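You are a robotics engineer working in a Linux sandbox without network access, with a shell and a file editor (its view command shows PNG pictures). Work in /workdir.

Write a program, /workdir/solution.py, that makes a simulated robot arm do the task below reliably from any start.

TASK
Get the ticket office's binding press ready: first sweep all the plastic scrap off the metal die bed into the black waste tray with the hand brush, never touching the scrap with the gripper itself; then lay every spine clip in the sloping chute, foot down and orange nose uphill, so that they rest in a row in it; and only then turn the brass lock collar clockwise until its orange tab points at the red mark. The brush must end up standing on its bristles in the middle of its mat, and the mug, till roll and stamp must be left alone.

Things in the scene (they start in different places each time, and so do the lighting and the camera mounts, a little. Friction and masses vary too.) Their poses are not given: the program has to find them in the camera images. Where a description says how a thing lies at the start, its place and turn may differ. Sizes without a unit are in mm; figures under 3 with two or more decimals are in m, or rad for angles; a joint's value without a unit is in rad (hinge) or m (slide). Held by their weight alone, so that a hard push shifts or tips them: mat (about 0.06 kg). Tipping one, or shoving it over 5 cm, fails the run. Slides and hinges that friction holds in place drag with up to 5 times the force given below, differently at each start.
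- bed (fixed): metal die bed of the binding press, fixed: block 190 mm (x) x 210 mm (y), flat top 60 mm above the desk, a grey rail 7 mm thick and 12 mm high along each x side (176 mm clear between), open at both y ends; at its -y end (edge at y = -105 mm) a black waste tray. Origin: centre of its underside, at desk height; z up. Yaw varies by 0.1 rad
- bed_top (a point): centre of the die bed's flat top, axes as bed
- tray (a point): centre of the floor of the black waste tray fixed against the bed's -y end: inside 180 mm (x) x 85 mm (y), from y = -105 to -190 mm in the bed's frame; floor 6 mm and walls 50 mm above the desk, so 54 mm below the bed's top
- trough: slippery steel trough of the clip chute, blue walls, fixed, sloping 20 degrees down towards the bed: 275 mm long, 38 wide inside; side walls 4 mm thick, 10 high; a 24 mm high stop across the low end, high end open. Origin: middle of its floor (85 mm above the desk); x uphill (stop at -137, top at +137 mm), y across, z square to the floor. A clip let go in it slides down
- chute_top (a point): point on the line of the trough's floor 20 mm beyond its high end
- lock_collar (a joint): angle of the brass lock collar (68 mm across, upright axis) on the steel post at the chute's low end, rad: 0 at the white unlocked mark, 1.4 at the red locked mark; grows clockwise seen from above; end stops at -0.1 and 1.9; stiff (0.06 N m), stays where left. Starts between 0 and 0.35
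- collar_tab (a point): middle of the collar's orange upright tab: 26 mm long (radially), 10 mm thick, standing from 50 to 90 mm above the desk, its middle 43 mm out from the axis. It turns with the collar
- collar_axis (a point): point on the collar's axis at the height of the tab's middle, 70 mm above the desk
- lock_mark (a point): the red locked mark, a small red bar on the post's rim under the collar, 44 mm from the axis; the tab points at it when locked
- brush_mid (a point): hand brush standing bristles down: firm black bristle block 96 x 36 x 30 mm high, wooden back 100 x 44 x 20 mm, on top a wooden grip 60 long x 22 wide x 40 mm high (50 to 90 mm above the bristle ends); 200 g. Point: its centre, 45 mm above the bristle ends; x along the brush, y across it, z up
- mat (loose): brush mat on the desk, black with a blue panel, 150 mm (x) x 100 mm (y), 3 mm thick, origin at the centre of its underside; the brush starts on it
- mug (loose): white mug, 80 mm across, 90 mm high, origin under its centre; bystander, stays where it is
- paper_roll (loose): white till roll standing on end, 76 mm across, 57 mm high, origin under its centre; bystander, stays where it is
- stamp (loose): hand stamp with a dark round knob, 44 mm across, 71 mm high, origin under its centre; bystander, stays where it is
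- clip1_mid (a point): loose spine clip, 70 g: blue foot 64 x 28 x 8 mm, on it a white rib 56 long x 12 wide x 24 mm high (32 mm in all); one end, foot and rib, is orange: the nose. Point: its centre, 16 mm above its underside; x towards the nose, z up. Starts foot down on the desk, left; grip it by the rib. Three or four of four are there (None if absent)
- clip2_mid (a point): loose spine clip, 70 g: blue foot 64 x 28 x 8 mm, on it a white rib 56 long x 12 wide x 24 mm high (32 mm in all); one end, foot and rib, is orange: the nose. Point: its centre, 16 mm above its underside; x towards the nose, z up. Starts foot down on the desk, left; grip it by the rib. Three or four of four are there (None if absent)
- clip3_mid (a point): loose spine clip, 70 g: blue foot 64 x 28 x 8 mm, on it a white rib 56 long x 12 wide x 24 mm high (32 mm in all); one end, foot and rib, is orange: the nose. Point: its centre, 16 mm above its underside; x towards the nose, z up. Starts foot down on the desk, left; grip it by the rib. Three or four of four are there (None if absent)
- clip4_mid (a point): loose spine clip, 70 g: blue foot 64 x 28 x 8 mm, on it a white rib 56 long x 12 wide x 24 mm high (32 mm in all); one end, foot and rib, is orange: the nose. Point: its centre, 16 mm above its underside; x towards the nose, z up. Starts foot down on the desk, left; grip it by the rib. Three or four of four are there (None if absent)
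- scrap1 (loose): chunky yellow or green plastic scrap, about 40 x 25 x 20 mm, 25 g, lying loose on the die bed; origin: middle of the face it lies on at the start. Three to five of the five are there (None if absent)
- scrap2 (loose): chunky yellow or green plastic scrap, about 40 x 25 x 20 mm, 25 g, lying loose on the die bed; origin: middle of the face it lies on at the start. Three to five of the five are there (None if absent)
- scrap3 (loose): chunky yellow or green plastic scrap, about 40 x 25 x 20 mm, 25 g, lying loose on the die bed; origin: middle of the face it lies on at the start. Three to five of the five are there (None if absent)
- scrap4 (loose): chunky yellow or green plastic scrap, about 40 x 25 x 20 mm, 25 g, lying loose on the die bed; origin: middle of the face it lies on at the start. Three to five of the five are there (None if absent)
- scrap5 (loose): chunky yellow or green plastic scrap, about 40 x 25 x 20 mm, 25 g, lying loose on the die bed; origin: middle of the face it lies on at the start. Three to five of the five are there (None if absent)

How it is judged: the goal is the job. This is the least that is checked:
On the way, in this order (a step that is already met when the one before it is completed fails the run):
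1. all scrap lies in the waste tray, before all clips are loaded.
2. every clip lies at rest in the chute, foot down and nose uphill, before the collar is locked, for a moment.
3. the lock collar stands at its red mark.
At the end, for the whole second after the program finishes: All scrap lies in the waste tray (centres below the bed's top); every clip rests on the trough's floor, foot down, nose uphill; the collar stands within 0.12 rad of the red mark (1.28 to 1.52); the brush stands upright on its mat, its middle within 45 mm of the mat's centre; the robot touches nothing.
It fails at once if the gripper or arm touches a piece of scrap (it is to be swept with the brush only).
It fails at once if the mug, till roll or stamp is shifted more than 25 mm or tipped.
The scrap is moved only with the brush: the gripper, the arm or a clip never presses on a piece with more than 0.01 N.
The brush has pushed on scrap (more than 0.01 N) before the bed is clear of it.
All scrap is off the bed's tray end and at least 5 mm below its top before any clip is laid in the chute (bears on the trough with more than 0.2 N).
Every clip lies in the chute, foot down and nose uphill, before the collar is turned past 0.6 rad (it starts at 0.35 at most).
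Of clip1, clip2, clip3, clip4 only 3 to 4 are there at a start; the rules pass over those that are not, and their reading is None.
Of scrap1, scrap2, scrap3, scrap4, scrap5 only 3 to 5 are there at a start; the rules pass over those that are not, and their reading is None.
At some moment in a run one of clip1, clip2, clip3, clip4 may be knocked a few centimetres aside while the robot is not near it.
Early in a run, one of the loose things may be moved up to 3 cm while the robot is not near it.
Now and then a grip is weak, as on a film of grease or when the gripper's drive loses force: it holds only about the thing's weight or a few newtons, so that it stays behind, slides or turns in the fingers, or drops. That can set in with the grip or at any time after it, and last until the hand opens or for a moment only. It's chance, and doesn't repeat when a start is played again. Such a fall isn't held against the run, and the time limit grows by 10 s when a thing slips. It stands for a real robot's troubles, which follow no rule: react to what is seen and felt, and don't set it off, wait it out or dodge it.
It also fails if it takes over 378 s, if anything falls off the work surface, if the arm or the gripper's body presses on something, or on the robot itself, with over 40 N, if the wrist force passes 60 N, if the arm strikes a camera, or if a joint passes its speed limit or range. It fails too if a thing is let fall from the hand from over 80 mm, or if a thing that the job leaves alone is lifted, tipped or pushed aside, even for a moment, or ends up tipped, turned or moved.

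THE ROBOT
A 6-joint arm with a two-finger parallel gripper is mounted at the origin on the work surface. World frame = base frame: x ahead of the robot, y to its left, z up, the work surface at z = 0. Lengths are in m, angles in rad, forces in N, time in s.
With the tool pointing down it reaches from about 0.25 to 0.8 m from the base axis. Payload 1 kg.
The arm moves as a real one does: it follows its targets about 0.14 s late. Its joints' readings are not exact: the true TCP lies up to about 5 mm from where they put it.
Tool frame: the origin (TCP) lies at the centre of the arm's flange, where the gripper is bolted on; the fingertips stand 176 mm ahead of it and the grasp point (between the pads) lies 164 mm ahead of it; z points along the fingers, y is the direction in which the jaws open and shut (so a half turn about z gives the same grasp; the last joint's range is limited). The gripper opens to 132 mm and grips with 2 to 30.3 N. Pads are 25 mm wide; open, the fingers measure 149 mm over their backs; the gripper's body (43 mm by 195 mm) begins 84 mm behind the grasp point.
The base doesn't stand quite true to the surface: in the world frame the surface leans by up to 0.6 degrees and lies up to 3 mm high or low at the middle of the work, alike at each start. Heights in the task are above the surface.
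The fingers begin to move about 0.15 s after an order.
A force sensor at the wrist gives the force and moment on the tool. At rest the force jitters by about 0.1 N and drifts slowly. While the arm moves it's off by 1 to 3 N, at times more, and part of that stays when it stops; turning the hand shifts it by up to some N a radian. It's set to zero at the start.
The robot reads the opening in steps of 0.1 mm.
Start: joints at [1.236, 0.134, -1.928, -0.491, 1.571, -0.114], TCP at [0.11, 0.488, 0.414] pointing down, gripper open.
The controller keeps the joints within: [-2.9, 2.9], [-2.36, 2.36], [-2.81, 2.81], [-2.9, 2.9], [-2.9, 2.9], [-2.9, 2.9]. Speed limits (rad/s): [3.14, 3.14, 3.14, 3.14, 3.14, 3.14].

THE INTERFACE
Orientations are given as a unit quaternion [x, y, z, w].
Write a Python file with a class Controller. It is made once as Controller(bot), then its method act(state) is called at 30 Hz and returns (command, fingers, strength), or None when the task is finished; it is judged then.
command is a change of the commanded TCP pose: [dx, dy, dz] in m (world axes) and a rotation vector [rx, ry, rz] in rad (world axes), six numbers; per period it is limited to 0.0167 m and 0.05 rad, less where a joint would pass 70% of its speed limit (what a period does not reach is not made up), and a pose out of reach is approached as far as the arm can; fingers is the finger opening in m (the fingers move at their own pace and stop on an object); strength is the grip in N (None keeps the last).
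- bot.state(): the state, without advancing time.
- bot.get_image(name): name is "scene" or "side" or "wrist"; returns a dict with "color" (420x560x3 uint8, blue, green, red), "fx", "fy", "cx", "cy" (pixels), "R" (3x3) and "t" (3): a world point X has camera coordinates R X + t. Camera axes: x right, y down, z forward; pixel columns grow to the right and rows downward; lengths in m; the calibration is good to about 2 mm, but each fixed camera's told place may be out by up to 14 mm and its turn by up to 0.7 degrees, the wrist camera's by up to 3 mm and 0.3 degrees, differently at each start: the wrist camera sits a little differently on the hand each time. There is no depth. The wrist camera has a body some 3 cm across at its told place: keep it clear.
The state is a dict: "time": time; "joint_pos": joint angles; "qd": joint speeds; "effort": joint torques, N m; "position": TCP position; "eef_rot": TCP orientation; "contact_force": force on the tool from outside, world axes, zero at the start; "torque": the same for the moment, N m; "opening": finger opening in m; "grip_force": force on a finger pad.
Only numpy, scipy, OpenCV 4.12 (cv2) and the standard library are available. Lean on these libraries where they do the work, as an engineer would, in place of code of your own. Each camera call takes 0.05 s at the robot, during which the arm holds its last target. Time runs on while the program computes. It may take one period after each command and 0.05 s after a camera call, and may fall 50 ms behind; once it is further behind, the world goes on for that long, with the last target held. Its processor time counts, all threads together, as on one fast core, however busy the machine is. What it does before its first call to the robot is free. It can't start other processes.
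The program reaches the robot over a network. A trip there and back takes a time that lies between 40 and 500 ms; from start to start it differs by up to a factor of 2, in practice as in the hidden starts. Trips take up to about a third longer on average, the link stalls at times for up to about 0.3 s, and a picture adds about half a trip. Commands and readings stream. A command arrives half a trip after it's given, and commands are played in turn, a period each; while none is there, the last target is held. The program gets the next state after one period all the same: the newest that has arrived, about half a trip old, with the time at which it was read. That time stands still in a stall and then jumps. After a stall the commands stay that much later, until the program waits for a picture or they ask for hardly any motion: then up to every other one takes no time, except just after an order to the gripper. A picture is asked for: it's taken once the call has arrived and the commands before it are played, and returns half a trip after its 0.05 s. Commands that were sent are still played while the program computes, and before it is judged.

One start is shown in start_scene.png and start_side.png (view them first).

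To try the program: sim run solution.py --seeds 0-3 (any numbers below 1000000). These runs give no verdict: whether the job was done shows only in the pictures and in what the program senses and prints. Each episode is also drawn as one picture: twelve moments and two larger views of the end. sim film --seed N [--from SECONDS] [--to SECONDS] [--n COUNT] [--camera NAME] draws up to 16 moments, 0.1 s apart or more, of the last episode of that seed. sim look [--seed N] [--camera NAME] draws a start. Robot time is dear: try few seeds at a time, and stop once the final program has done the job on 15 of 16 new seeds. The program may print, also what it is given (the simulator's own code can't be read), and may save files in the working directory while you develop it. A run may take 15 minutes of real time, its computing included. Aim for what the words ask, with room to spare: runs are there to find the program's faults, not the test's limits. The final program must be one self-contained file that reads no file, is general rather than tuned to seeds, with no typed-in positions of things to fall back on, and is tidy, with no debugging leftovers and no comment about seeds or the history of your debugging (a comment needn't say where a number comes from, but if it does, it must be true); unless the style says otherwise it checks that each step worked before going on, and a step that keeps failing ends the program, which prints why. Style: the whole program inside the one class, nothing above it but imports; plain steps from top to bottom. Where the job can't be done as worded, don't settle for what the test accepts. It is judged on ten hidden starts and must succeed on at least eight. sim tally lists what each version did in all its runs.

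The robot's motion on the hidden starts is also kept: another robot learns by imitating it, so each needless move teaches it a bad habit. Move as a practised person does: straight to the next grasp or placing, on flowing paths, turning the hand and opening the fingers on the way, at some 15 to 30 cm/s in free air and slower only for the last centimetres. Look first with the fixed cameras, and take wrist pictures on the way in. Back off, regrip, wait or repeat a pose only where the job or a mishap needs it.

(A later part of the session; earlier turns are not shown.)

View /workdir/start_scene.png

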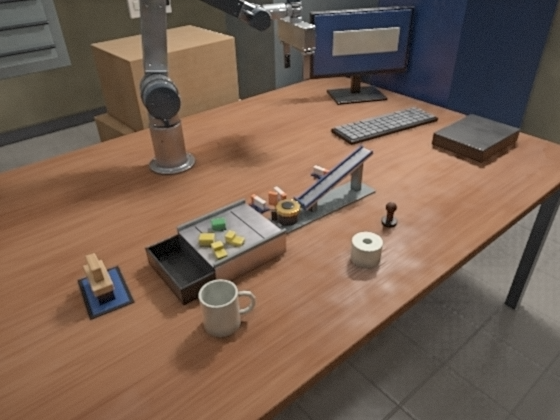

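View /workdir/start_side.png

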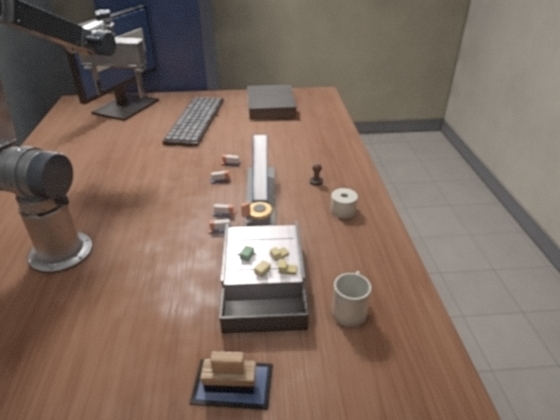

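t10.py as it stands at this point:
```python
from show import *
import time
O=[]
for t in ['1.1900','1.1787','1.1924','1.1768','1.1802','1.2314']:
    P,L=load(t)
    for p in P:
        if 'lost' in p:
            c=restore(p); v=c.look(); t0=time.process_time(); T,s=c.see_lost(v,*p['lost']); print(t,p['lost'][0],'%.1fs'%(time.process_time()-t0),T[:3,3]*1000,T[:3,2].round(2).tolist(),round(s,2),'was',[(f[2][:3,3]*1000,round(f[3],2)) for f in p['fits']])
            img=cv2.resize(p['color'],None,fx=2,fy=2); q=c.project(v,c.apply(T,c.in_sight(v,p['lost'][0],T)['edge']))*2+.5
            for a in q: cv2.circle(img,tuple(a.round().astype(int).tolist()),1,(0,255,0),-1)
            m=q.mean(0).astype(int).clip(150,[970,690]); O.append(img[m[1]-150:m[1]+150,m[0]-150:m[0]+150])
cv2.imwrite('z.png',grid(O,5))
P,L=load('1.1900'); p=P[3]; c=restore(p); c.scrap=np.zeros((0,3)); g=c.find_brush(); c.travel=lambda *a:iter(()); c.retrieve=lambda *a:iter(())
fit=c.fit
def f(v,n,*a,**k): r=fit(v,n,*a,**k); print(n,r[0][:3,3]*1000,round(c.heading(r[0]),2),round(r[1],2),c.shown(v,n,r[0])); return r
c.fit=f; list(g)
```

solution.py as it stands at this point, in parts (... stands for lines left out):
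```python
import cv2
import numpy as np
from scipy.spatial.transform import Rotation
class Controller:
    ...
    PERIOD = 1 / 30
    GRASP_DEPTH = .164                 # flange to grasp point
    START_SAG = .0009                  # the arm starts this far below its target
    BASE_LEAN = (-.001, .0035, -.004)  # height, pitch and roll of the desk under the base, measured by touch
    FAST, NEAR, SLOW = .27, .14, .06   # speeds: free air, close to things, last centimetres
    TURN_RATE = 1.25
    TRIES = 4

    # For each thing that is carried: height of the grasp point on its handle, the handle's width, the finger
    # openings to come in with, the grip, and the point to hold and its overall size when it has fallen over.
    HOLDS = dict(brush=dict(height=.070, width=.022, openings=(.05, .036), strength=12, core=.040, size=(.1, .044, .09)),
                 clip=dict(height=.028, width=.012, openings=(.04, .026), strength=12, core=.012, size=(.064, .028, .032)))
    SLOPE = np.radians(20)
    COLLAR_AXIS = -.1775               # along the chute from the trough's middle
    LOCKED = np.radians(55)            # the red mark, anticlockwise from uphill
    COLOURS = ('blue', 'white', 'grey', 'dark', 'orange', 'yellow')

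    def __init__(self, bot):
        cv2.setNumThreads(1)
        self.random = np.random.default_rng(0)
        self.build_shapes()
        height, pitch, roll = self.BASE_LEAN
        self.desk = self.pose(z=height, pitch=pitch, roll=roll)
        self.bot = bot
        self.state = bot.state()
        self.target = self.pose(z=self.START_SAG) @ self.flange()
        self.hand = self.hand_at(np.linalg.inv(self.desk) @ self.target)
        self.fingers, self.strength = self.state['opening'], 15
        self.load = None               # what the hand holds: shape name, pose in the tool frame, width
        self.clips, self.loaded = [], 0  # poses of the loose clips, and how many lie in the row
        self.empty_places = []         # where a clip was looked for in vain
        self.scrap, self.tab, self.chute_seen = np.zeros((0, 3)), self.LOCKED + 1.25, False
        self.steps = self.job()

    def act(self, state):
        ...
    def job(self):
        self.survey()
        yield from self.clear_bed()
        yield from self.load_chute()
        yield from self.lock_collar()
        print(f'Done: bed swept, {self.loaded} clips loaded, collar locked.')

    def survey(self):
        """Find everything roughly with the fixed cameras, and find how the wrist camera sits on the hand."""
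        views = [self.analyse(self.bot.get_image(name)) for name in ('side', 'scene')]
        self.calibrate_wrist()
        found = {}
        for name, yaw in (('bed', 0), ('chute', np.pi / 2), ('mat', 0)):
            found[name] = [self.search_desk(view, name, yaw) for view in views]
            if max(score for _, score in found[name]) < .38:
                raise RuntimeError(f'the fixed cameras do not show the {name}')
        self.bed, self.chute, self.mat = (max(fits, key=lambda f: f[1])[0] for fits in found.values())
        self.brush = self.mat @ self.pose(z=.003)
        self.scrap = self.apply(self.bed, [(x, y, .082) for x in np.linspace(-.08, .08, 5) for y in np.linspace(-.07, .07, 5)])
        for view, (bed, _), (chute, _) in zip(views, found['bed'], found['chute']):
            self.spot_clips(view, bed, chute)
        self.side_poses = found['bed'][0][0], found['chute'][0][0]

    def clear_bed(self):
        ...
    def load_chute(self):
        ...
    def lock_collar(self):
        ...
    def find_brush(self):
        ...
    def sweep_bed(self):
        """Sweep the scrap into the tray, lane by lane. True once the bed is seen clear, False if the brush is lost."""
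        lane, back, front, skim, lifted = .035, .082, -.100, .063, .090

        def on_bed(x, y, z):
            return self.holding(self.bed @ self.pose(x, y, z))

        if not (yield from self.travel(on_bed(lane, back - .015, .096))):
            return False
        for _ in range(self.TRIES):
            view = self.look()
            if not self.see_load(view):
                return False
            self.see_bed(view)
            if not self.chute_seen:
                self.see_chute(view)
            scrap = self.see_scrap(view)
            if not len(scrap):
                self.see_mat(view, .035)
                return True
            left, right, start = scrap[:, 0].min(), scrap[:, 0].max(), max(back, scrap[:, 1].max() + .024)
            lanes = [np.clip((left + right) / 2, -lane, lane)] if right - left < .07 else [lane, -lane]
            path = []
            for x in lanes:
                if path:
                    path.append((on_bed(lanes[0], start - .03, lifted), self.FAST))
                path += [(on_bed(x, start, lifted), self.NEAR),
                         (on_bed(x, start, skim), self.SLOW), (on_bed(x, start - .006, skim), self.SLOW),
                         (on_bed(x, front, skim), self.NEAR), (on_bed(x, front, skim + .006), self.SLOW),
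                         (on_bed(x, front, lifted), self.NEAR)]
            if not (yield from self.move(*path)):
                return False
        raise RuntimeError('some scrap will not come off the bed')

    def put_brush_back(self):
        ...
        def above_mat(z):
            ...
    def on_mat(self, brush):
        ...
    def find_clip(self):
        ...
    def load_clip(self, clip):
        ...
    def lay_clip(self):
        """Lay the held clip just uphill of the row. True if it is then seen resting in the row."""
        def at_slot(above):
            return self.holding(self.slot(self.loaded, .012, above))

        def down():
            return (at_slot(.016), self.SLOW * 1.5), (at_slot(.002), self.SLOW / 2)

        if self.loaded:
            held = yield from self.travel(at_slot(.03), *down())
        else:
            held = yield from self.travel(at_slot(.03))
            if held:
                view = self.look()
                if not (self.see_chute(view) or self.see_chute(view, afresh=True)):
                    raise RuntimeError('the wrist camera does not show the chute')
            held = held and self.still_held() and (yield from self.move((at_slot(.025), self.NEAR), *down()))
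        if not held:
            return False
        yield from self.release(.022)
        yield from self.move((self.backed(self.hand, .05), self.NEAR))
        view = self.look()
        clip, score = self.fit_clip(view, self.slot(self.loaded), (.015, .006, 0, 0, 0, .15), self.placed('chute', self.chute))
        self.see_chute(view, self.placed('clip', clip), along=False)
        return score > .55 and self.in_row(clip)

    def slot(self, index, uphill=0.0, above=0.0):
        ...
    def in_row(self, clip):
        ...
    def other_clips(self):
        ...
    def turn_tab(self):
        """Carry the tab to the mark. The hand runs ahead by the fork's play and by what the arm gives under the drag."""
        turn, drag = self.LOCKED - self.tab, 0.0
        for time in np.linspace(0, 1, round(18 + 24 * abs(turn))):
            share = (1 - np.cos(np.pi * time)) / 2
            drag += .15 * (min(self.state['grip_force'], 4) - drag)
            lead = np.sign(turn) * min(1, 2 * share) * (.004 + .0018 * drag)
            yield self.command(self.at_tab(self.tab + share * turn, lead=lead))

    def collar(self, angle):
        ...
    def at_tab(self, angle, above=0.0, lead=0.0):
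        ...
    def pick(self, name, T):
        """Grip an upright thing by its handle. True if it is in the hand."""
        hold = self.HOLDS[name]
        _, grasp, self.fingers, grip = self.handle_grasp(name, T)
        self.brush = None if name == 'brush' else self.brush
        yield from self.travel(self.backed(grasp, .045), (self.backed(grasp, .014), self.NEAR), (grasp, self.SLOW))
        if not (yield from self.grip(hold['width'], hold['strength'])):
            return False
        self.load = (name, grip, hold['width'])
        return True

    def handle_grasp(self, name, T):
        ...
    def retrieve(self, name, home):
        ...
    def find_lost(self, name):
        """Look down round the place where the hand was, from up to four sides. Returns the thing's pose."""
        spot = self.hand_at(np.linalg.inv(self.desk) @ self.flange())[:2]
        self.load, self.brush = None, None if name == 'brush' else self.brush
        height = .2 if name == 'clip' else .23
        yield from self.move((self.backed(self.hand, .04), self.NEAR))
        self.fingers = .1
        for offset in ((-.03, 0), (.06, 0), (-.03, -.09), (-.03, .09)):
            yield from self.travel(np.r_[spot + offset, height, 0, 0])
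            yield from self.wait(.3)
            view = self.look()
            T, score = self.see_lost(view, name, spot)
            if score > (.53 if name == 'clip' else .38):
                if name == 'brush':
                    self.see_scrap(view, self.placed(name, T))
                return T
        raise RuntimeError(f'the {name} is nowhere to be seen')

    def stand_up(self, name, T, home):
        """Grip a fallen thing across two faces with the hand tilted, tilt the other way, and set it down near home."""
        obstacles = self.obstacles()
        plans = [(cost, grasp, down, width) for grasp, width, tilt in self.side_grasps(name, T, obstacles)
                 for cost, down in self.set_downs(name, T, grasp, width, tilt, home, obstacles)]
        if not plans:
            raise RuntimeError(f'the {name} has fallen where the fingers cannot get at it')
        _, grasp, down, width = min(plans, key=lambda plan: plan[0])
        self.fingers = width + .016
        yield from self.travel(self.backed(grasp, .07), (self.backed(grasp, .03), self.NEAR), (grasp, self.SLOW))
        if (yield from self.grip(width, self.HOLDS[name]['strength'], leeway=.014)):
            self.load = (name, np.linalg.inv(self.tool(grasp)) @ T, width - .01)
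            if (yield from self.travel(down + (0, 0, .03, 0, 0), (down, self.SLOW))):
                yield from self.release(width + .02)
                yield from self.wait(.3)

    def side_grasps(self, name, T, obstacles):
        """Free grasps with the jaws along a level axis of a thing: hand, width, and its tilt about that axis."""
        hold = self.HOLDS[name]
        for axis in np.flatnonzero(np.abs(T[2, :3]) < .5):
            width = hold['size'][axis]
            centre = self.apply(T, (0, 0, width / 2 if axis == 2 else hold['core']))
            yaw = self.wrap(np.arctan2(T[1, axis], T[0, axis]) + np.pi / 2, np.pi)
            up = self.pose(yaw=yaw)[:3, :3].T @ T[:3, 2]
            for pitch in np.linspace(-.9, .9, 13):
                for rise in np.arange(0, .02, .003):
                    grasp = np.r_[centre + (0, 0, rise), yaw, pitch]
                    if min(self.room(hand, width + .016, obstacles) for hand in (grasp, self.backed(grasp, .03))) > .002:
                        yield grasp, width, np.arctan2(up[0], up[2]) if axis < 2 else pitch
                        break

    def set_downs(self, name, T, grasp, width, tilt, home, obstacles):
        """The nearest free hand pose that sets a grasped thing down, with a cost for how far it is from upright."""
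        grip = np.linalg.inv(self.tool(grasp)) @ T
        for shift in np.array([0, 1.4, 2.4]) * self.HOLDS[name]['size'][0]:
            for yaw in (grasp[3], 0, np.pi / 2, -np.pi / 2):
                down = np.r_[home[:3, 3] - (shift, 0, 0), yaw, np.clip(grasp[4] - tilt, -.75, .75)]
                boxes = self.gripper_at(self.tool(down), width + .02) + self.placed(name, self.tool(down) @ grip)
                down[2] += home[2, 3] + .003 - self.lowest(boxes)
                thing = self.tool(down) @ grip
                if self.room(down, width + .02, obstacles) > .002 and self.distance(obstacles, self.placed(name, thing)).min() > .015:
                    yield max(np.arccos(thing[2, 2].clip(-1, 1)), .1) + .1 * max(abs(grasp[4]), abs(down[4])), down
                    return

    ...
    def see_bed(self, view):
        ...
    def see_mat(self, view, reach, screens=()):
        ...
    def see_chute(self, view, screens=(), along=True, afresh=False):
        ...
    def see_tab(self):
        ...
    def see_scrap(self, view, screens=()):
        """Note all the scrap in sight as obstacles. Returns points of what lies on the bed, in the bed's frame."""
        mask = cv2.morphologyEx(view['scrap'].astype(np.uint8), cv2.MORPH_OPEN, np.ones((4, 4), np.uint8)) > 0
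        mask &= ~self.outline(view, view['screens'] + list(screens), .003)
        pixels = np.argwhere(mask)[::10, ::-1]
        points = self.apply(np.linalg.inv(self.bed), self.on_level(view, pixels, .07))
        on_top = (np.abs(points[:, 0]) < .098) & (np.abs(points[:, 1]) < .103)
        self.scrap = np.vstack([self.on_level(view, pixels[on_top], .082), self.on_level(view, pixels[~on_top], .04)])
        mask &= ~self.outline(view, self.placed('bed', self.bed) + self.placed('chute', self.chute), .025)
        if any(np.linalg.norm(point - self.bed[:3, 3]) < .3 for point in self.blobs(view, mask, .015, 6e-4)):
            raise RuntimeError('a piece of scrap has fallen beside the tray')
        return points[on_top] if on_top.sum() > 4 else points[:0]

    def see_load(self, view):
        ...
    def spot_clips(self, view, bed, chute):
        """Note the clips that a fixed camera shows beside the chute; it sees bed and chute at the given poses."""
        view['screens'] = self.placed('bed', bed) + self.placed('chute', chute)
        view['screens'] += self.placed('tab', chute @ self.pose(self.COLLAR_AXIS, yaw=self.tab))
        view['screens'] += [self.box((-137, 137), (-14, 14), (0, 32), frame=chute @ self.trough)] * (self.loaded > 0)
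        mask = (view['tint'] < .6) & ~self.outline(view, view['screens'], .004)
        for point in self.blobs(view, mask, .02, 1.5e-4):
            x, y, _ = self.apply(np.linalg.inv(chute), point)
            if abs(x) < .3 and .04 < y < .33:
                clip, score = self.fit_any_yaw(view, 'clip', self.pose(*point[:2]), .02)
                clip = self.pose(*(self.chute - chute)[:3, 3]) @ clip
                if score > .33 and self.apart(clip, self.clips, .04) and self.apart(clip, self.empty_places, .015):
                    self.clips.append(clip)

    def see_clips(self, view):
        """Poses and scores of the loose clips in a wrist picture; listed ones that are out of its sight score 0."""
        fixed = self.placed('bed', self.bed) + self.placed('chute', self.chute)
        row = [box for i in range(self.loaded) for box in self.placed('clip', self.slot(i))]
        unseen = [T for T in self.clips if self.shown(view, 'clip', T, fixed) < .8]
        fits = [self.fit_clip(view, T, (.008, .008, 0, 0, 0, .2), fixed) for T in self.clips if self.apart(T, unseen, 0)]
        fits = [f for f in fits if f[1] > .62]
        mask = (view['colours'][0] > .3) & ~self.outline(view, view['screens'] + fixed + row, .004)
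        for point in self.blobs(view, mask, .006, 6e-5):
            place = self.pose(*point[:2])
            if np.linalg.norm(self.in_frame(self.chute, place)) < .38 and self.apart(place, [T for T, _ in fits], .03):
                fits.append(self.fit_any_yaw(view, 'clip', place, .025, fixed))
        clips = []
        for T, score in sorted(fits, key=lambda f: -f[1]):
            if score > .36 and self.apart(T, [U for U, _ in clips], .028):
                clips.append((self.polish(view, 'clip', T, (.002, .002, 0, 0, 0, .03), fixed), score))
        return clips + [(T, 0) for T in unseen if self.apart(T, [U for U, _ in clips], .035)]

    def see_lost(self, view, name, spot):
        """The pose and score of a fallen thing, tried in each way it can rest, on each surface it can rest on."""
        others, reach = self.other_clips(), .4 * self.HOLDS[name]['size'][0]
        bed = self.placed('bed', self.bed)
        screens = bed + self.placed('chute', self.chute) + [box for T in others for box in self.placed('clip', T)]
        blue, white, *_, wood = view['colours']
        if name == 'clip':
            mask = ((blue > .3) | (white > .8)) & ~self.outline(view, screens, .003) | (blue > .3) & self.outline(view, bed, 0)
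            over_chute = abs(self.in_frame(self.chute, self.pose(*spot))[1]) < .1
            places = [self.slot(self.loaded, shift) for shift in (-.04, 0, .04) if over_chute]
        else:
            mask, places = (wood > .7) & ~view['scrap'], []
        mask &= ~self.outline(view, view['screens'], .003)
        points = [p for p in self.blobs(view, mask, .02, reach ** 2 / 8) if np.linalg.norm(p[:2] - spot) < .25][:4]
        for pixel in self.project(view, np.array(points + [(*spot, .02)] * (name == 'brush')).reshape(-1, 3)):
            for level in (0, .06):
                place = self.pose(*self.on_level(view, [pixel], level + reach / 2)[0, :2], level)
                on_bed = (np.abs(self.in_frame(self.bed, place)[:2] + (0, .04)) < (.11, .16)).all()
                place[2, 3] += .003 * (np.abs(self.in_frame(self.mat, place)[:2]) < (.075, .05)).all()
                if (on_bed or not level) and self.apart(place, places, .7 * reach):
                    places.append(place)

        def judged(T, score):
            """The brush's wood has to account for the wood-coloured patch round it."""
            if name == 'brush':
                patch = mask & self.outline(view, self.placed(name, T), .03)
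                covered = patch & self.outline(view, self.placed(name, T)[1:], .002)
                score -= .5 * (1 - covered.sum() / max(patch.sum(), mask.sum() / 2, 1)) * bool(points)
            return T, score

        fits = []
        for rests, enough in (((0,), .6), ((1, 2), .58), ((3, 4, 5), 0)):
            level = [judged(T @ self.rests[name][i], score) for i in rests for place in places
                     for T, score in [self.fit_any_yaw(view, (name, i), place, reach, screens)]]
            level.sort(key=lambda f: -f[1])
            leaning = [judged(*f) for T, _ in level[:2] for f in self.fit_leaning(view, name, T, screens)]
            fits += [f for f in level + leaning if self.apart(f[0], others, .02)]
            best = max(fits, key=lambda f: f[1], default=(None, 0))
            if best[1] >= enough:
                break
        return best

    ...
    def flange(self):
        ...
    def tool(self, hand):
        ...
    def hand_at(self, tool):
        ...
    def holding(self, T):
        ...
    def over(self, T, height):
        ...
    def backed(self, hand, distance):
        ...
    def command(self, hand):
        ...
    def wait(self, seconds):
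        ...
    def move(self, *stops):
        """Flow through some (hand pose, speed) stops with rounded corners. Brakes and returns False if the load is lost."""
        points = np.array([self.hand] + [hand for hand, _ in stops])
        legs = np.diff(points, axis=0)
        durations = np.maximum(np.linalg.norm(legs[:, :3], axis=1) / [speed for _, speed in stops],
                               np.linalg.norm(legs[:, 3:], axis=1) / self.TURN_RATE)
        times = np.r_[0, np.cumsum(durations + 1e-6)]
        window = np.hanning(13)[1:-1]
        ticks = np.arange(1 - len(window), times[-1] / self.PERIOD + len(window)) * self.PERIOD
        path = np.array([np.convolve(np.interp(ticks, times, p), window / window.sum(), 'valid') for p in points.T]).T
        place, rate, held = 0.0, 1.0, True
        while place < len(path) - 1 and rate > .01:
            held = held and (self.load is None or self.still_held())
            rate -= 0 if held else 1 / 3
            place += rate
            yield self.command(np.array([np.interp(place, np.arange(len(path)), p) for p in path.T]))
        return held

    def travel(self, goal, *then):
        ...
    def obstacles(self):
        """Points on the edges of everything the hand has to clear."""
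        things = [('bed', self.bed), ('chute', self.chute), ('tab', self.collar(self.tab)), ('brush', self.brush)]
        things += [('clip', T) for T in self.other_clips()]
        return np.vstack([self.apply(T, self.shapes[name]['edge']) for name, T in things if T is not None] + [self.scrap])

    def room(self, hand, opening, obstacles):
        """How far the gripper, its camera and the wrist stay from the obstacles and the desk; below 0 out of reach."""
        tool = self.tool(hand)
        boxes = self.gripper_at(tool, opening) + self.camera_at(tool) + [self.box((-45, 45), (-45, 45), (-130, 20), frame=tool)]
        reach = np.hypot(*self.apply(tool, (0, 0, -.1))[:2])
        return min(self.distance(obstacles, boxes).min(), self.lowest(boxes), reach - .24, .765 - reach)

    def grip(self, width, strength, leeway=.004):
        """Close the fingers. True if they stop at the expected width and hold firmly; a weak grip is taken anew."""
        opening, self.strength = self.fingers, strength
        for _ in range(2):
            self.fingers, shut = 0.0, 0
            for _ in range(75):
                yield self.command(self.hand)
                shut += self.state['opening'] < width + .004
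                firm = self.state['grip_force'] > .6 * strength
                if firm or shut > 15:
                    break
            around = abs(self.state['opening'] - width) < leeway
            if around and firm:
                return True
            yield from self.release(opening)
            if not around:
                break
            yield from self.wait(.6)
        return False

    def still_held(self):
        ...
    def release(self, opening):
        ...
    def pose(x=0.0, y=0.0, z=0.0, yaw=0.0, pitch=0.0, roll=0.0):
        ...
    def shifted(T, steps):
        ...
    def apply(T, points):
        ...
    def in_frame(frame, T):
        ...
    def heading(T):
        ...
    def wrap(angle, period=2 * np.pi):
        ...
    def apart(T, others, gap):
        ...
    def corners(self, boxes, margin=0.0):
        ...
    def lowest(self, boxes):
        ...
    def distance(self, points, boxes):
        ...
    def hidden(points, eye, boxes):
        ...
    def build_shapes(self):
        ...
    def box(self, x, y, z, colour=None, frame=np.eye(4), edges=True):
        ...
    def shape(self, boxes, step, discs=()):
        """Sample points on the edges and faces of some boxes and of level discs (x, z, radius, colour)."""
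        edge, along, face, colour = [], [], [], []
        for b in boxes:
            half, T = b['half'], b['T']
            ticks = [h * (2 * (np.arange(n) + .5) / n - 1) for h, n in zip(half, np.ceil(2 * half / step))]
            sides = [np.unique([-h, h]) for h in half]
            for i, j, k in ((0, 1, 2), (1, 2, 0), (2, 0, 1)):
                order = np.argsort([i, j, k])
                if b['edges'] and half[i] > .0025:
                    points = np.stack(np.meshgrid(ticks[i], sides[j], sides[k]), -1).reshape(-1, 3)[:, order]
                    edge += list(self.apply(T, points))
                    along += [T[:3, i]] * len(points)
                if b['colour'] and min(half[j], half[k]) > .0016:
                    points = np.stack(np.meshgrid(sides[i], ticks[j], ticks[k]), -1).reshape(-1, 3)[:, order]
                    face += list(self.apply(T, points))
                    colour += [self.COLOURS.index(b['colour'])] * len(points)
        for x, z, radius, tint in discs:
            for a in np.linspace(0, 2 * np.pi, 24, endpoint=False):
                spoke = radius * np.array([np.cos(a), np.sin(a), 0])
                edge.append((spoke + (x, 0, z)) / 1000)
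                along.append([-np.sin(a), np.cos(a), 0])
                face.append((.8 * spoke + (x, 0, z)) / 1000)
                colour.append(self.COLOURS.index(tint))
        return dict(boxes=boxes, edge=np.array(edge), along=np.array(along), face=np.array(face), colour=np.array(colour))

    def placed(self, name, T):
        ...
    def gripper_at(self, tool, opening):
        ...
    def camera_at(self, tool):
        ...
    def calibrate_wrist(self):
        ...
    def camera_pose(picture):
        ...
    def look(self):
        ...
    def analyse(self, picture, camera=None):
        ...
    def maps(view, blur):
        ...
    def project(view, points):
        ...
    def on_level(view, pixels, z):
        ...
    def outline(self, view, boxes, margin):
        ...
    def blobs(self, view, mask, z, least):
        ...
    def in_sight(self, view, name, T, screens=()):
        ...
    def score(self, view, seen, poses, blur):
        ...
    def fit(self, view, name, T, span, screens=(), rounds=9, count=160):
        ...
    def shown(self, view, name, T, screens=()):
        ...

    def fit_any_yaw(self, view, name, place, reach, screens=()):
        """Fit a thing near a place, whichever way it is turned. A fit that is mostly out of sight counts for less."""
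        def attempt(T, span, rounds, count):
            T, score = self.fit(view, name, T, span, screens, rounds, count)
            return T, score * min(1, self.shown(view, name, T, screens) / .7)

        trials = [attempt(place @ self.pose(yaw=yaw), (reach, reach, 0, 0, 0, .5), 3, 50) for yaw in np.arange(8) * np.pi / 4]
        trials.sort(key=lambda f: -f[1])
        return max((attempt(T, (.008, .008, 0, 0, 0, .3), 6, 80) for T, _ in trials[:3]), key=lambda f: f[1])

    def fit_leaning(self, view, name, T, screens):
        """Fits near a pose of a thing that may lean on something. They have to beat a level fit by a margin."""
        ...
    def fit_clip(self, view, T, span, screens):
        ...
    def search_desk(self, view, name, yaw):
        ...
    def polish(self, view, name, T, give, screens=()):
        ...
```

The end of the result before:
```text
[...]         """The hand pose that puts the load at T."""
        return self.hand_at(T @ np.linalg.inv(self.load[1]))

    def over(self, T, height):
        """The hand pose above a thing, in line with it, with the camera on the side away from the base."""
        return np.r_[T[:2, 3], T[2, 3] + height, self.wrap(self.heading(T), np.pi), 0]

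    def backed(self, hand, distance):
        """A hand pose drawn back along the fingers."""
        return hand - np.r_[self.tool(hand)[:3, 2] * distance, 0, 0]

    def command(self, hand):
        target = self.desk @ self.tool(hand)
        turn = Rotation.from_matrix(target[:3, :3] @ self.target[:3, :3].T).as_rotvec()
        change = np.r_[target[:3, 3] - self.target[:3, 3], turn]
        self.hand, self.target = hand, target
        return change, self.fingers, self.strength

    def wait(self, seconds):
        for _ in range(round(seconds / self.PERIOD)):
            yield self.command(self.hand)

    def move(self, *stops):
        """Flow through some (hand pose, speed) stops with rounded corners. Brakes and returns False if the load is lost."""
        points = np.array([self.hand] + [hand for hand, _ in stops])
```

```bash
cd /workdir; python3 - <<'E'
s=open('solution.py').read()
def rep(a,b):
    global s
    assert a in s,a
    s=s.replace(a,b)
rep("""    HOLDS = dict(brush=dict(height=.070, width=.022, openings=(.05, .036), strength=12, core=.040, size=(.1, .044, .09)),
                 clip=dict(height=.028, width=.012, openings=(.04, .026), strength=12, core=.012, size=(.064, .028, .032)))
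""","""    HOLDS = dict(brush=dict(height=.070, width=.022, openings=(.05, .036), core=.040, size=(.100, .044, .090)),
                 clip=dict(height=.028, width=.012, openings=(.04, .026), core=.012, size=(.064, .028, .032)))
    GRIP = 12                          # moderate, so that a load slides in the fingers rather than press hard
""")
rep("# openings to come in with, the grip, and the point to hold and its overall size when it has fallen over.","# openings to come in with, the height of the point to hold when it has fallen over, and its overall size.")
rep("self.grip(hold['width'], hold['strength'])","self.grip(hold['width'])")
rep("self.grip(width, self.HOLDS[name]['strength'], leeway=.014)","self.grip(width, leeway=.014)")
rep("def grip(self, width, strength, leeway=.004)","def grip(self, width, leeway=.004)")
rep("opening, self.strength = self.fingers, strength","opening = self.fingers")
rep("> .6 * strength","> .6 * self.GRIP")
rep("self.state['opening'], 15","self.state['opening'], self.GRIP")
rep("            yield from self.wait(.6)\n","            print('The grip is weak: taking it anew.')\n            yield from self.wait(.6)\n")
rep("""        self.load = None               # what the hand holds: shape name, pose in the tool frame, width
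        self.clips, self.loaded = [], 0  # poses of the loose clips, and how many lie in the row
        self.empty_places = []         # where a clip was looked for in vain
        self.scrap, self.tab, self.chute_seen = np.zeros((0, 3)), self.LOCKED + 1.25, False
""","""        self.load = None               # what the hand holds: shape name, pose in the tool frame, width
        self.clips = []                # poses of the loose clips
        self.loaded = 0                # how many clips lie in the row
        self.empty_places = []         # where a clip was looked for in vain
        self.chute_seen = False        # whether the wrist camera has fixed the chute's pose
        self.tab = self.LOCKED + 1.25  # the tab's direction: about the middle of its starting range until it is seen
""")
rep("""        self.scrap = self.apply(self.bed, [(x, y, .082) for x in np.linspace(-.08, .08, 5) for y in np.linspace(-.07, .07, 5)])
""","""        spread = np.linspace(-.075, .075, 5)  # until it is seen, allow for scrap all over the bed
        self.scrap = self.apply(self.bed, [(x, y, .082) for x in spread for y in spread])
""")
rep("""        lane, back, front, skim, lifted = .035, .082, -.100, .063, .090
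""","""        lane, back, front = .035, .082, -.100  # the brush's middle in the bed's frame
        skim, lifted = .063, .090              # the bristle ends: just over the bed, and over the scrap
""")
rep("""        clip, score = self.fit_clip(view, self.slot(self.loaded), (.015, .006, 0, 0, 0, .15), self.placed('chute', self.chute))
""","""        walls = self.placed('chute', self.chute)
        clip, score = self.fit_clip(view, self.slot(self.loaded), (.015, .006, 0, 0, 0, .15), walls)
""")
rep("runs ahead by the fork's play and by what the arm gives under the drag.","leads by the fork's play and by what the arm gives under the drag.")
rep("""        yield from self.travel(self.backed(grasp, .045), (self.backed(grasp, .014), self.NEAR), (grasp, self.SLOW))""","""        yield from self.travel(self.backed(grasp, .045), (self.backed(grasp, .014), self.NEAR), (grasp, self.SLOW))""")
rep("""        self.brush = None if name == 'brush' else self.brush
""","""        if name == 'brush':
            self.brush = None
""")
rep("""        self.load, self.brush = None, None if name == 'brush' else self.brush
""","""        self.load = None
        if name == 'brush':
            self.brush = None
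""")
rep("""                    if min(self.room(hand, width + .016, obstacles) for hand in (grasp, self.backed(grasp, .03))) > .002:
""","""                    if all(self.room(self.backed(grasp, d), width + .016, obstacles) > .002 for d in (0, .03)):
""")
rep("""                if self.room(down, width + .02, obstacles) > .002 and self.distance(obstacles, self.placed(name, thing)).min() > .015:
""","""                gap = self.distance(obstacles, self.placed(name, thing)).min()
                if gap > .015 and self.room(down, width + .02, obstacles) > .002:
""")
rep("""        pixels = np.argwhere(mask)[::10, ::-1]
""","""        pixels = np.argwhere(mask)[::10, ::-1]
""")
rep("""        self.scrap = np.vstack([self.on_level(view, pixels[on_top], .082), self.on_level(view, pixels[~on_top], .04)])
""","""        tops = np.vstack([self.on_level(view, pixels[on_top], .082), self.on_level(view, pixels[~on_top], .04)])[::3]
        self.scrap = np.vstack([tops + (x, y, 0) for x in (-.004, .004) for y in (-.004, .004)])
""")
rep("""        view['screens'] += [self.box((-137, 137), (-14, 14), (0, 32), frame=chute @ self.trough)] * (self.loaded > 0)
""","""        if self.loaded:
            view['screens'].append(self.box((-137, 137), (-14, 14), (0, 32), frame=chute @ self.trough))
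""")
rep("""        unseen = [T for T in self.clips if self.shown(view, 'clip', T, fixed) < .8]
        fits = [self.fit_clip(view, T, (.008, .008, 0, 0, 0, .2), fixed) for T in self.clips if self.apart(T, unseen, 0)]
        fits = [f for f in fits if f[1] > .62]
""","""        fits, unseen = [], []
        for T in self.clips:
            if self.shown(view, 'clip', T, fixed) < .8:
                unseen.append(T)
            else:
                fits.append(self.fit_clip(view, T, (.008, .008, 0, 0, 0, .2), fixed))
        fits = [f for f in fits if f[1] > .62]
""")
rep("""            mask = ((blue > .3) | (white > .8)) & ~self.outline(view, screens, .003) | (blue > .3) & self.outline(view, bed, 0)
""","""            mask = ((blue > .3) | (white > .8)) & ~self.outline(view, screens, .003)
            mask |= (blue > .3) & self.outline(view, bed, 0)
""")
rep("""        for pixel in self.project(view, np.array(points + [(*spot, .02)] * (name == 'brush')).reshape(-1, 3)):
            for level""","""        for point in points + [np.r_[spot, .02]] if name == 'brush' else points:
            pixel = self.project(view, point)
            for level""")
rep("Flow through some (hand pose, speed) stops with rounded corners. Brakes and returns False if the load is lost.","Flow through (hand pose, speed) stops with rounded corners. Brakes and gives False if the load is lost.")
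rep("""        things = [('bed', self.bed), ('chute', self.chute), ('tab', self.collar(self.tab)), ('brush', self.brush)]
""","""        things = [('bed', self.bed), ('chute', self.chute), ('tab', self.collar(self.tab)), ('brush', self.brush)]
""")
rep("""        return np.vstack([self.apply(T, self.shapes[name]['edge']) for name, T in things if T is not None] + [self.scrap])
""","""        edges = [self.apply(T, self.shapes[name]['edge']) for name, T in things if T is not None]
        return np.vstack(edges + [self.scrap])
""")
rep("""        boxes = self.gripper_at(tool, opening) + self.camera_at(tool) + [self.box((-45, 45), (-45, 45), (-130, 20), frame=tool)]
""","""        wrist = self.box((-45, 45), (-45, 45), (-130, 20), frame=tool)
        boxes = self.gripper_at(tool, opening) + self.camera_at(tool) + [wrist]
""")
rep("""        return dict(boxes=boxes, edge=np.array(edge), along=np.array(along), face=np.array(face), colour=np.array(colour))""","""        return dict(boxes=boxes, edge=np.array(edge), along=np.array(along),
                    face=np.array(face), colour=np.array(colour))""")
rep("""        trials = [attempt(place @ self.pose(yaw=yaw), (reach, reach, 0, 0, 0, .5), 3, 50) for yaw in np.arange(8) * np.pi / 4]""","""        trials = [attempt(place @ self.pose(yaw=i * np.pi / 4), (reach, reach, 0, 0, 0, .5), 3, 50) for i in range(8)]""")
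rep("""clips loaded, collar locked.')""","""clips loaded, collar {abs(self.tab - self.LOCKED):.2f} rad off its mark.')""")
rep("f'Done: bed swept, {self.loaded} clips loaded, collar","f'Done: bed swept, {self.loaded} clips laid, collar")
open('solution.py','w').write(s)
E
awk 'length>120{print FNR": "$0}' solution.py; grep -n "strength" solution.py; export OMP_NUM_THREADS=1; python3 t10.py | cut -c1-70 | head -5; time sim run solution.py --seeds 100-103
```

```text
306:         """The plainest grasp on a handle that is clear of everything round it: room, hand, opening, pose in the hand."""
42:        self.fingers, self.strength = self.state['opening'], self.GRIP
115:        self.fingers, self.strength = .03, 20
570:        return change, self.fingers, self.strength
852:        strength = np.sqrt(xx + yy) + 1e-6
853:        weight = 1 / (strength * (strength + .08))
1.1900 brush 1.3s [ 545.4 -398.    13.5] [-0.11, 0.81, 0.58] 0.64 was 
1.1900 brush 3.6s [ 550.2 -419.8   21.2] [-0.04, 1.0, 0.0] 0.64 was [(
1.1787 brush 10.4s [ 574.5 -119.6   76.3] [0.29, 0.96, 0.05] 0.52 was 
1.1787 brush 0.7s [ 527.2 -417.5    0.2] [0.05, -0.01, 1.0] 0.7 was [(
1.1787 clip 0.8s [418.7 213.6  15.8] [0.49, -0.81, -0.31] 0.58 was [(a
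seed 100: ran (40.58 s, 1.32 s of it while the program computed)
  peaks (forces smoothed over 0.04 s; joint_speed as a share of its limit): {'wrist_N': 3.92, 'joint_speed': 0.37}
  printed:
    Stopped: no further clip can be made out after 2
seed 101: ran (68.08 s, 2.35 s of it while the program computed)
  peaks (forces smoothed over 0.04 s; joint_speed as a share of its limit): {'wrist_N': 4.24, 'joint_speed': 0.51}
  printed:
    The clip is not where it should be: looking for it.
    Done: bed swept, 4 clips laid, collar 0.01 rad off its mark.
seed 102: ran (63.93 s, 1.91 s of it while the program computed)
  peaks (forces smoothed over 0.04 s; joint_speed as a share of its limit): {'wrist_N': 20.23, 'joint_speed': 0.48}
  printed:
    Done: bed swept, 4 clips laid, collar 0.00 rad off its mark.
seed 103: ran (54.24 s, 1.8 s of it while the program computed)
  peaks (forces smoothed over 0.04 s; joint_speed as a share of its limit): {'wrist_N': 27.12, 'joint_speed': 0.49}
  printed:
    Done: bed swept, 3 clips laid, collar 0.03 rad off its mark.
seed 100 drawn, picture: /workdir/pics/film_42_100.png
seed 101 drawn, picture: /workdir/pics/film_42_101.png
seed 102 drawn, picture: /workdir/pics/film_42_102.png
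seed 103 drawn, picture: /workdir/pics/film_42_103.png
4 run

real	1m43.089s
user	0m0.044s
sys	0m0.015s
```

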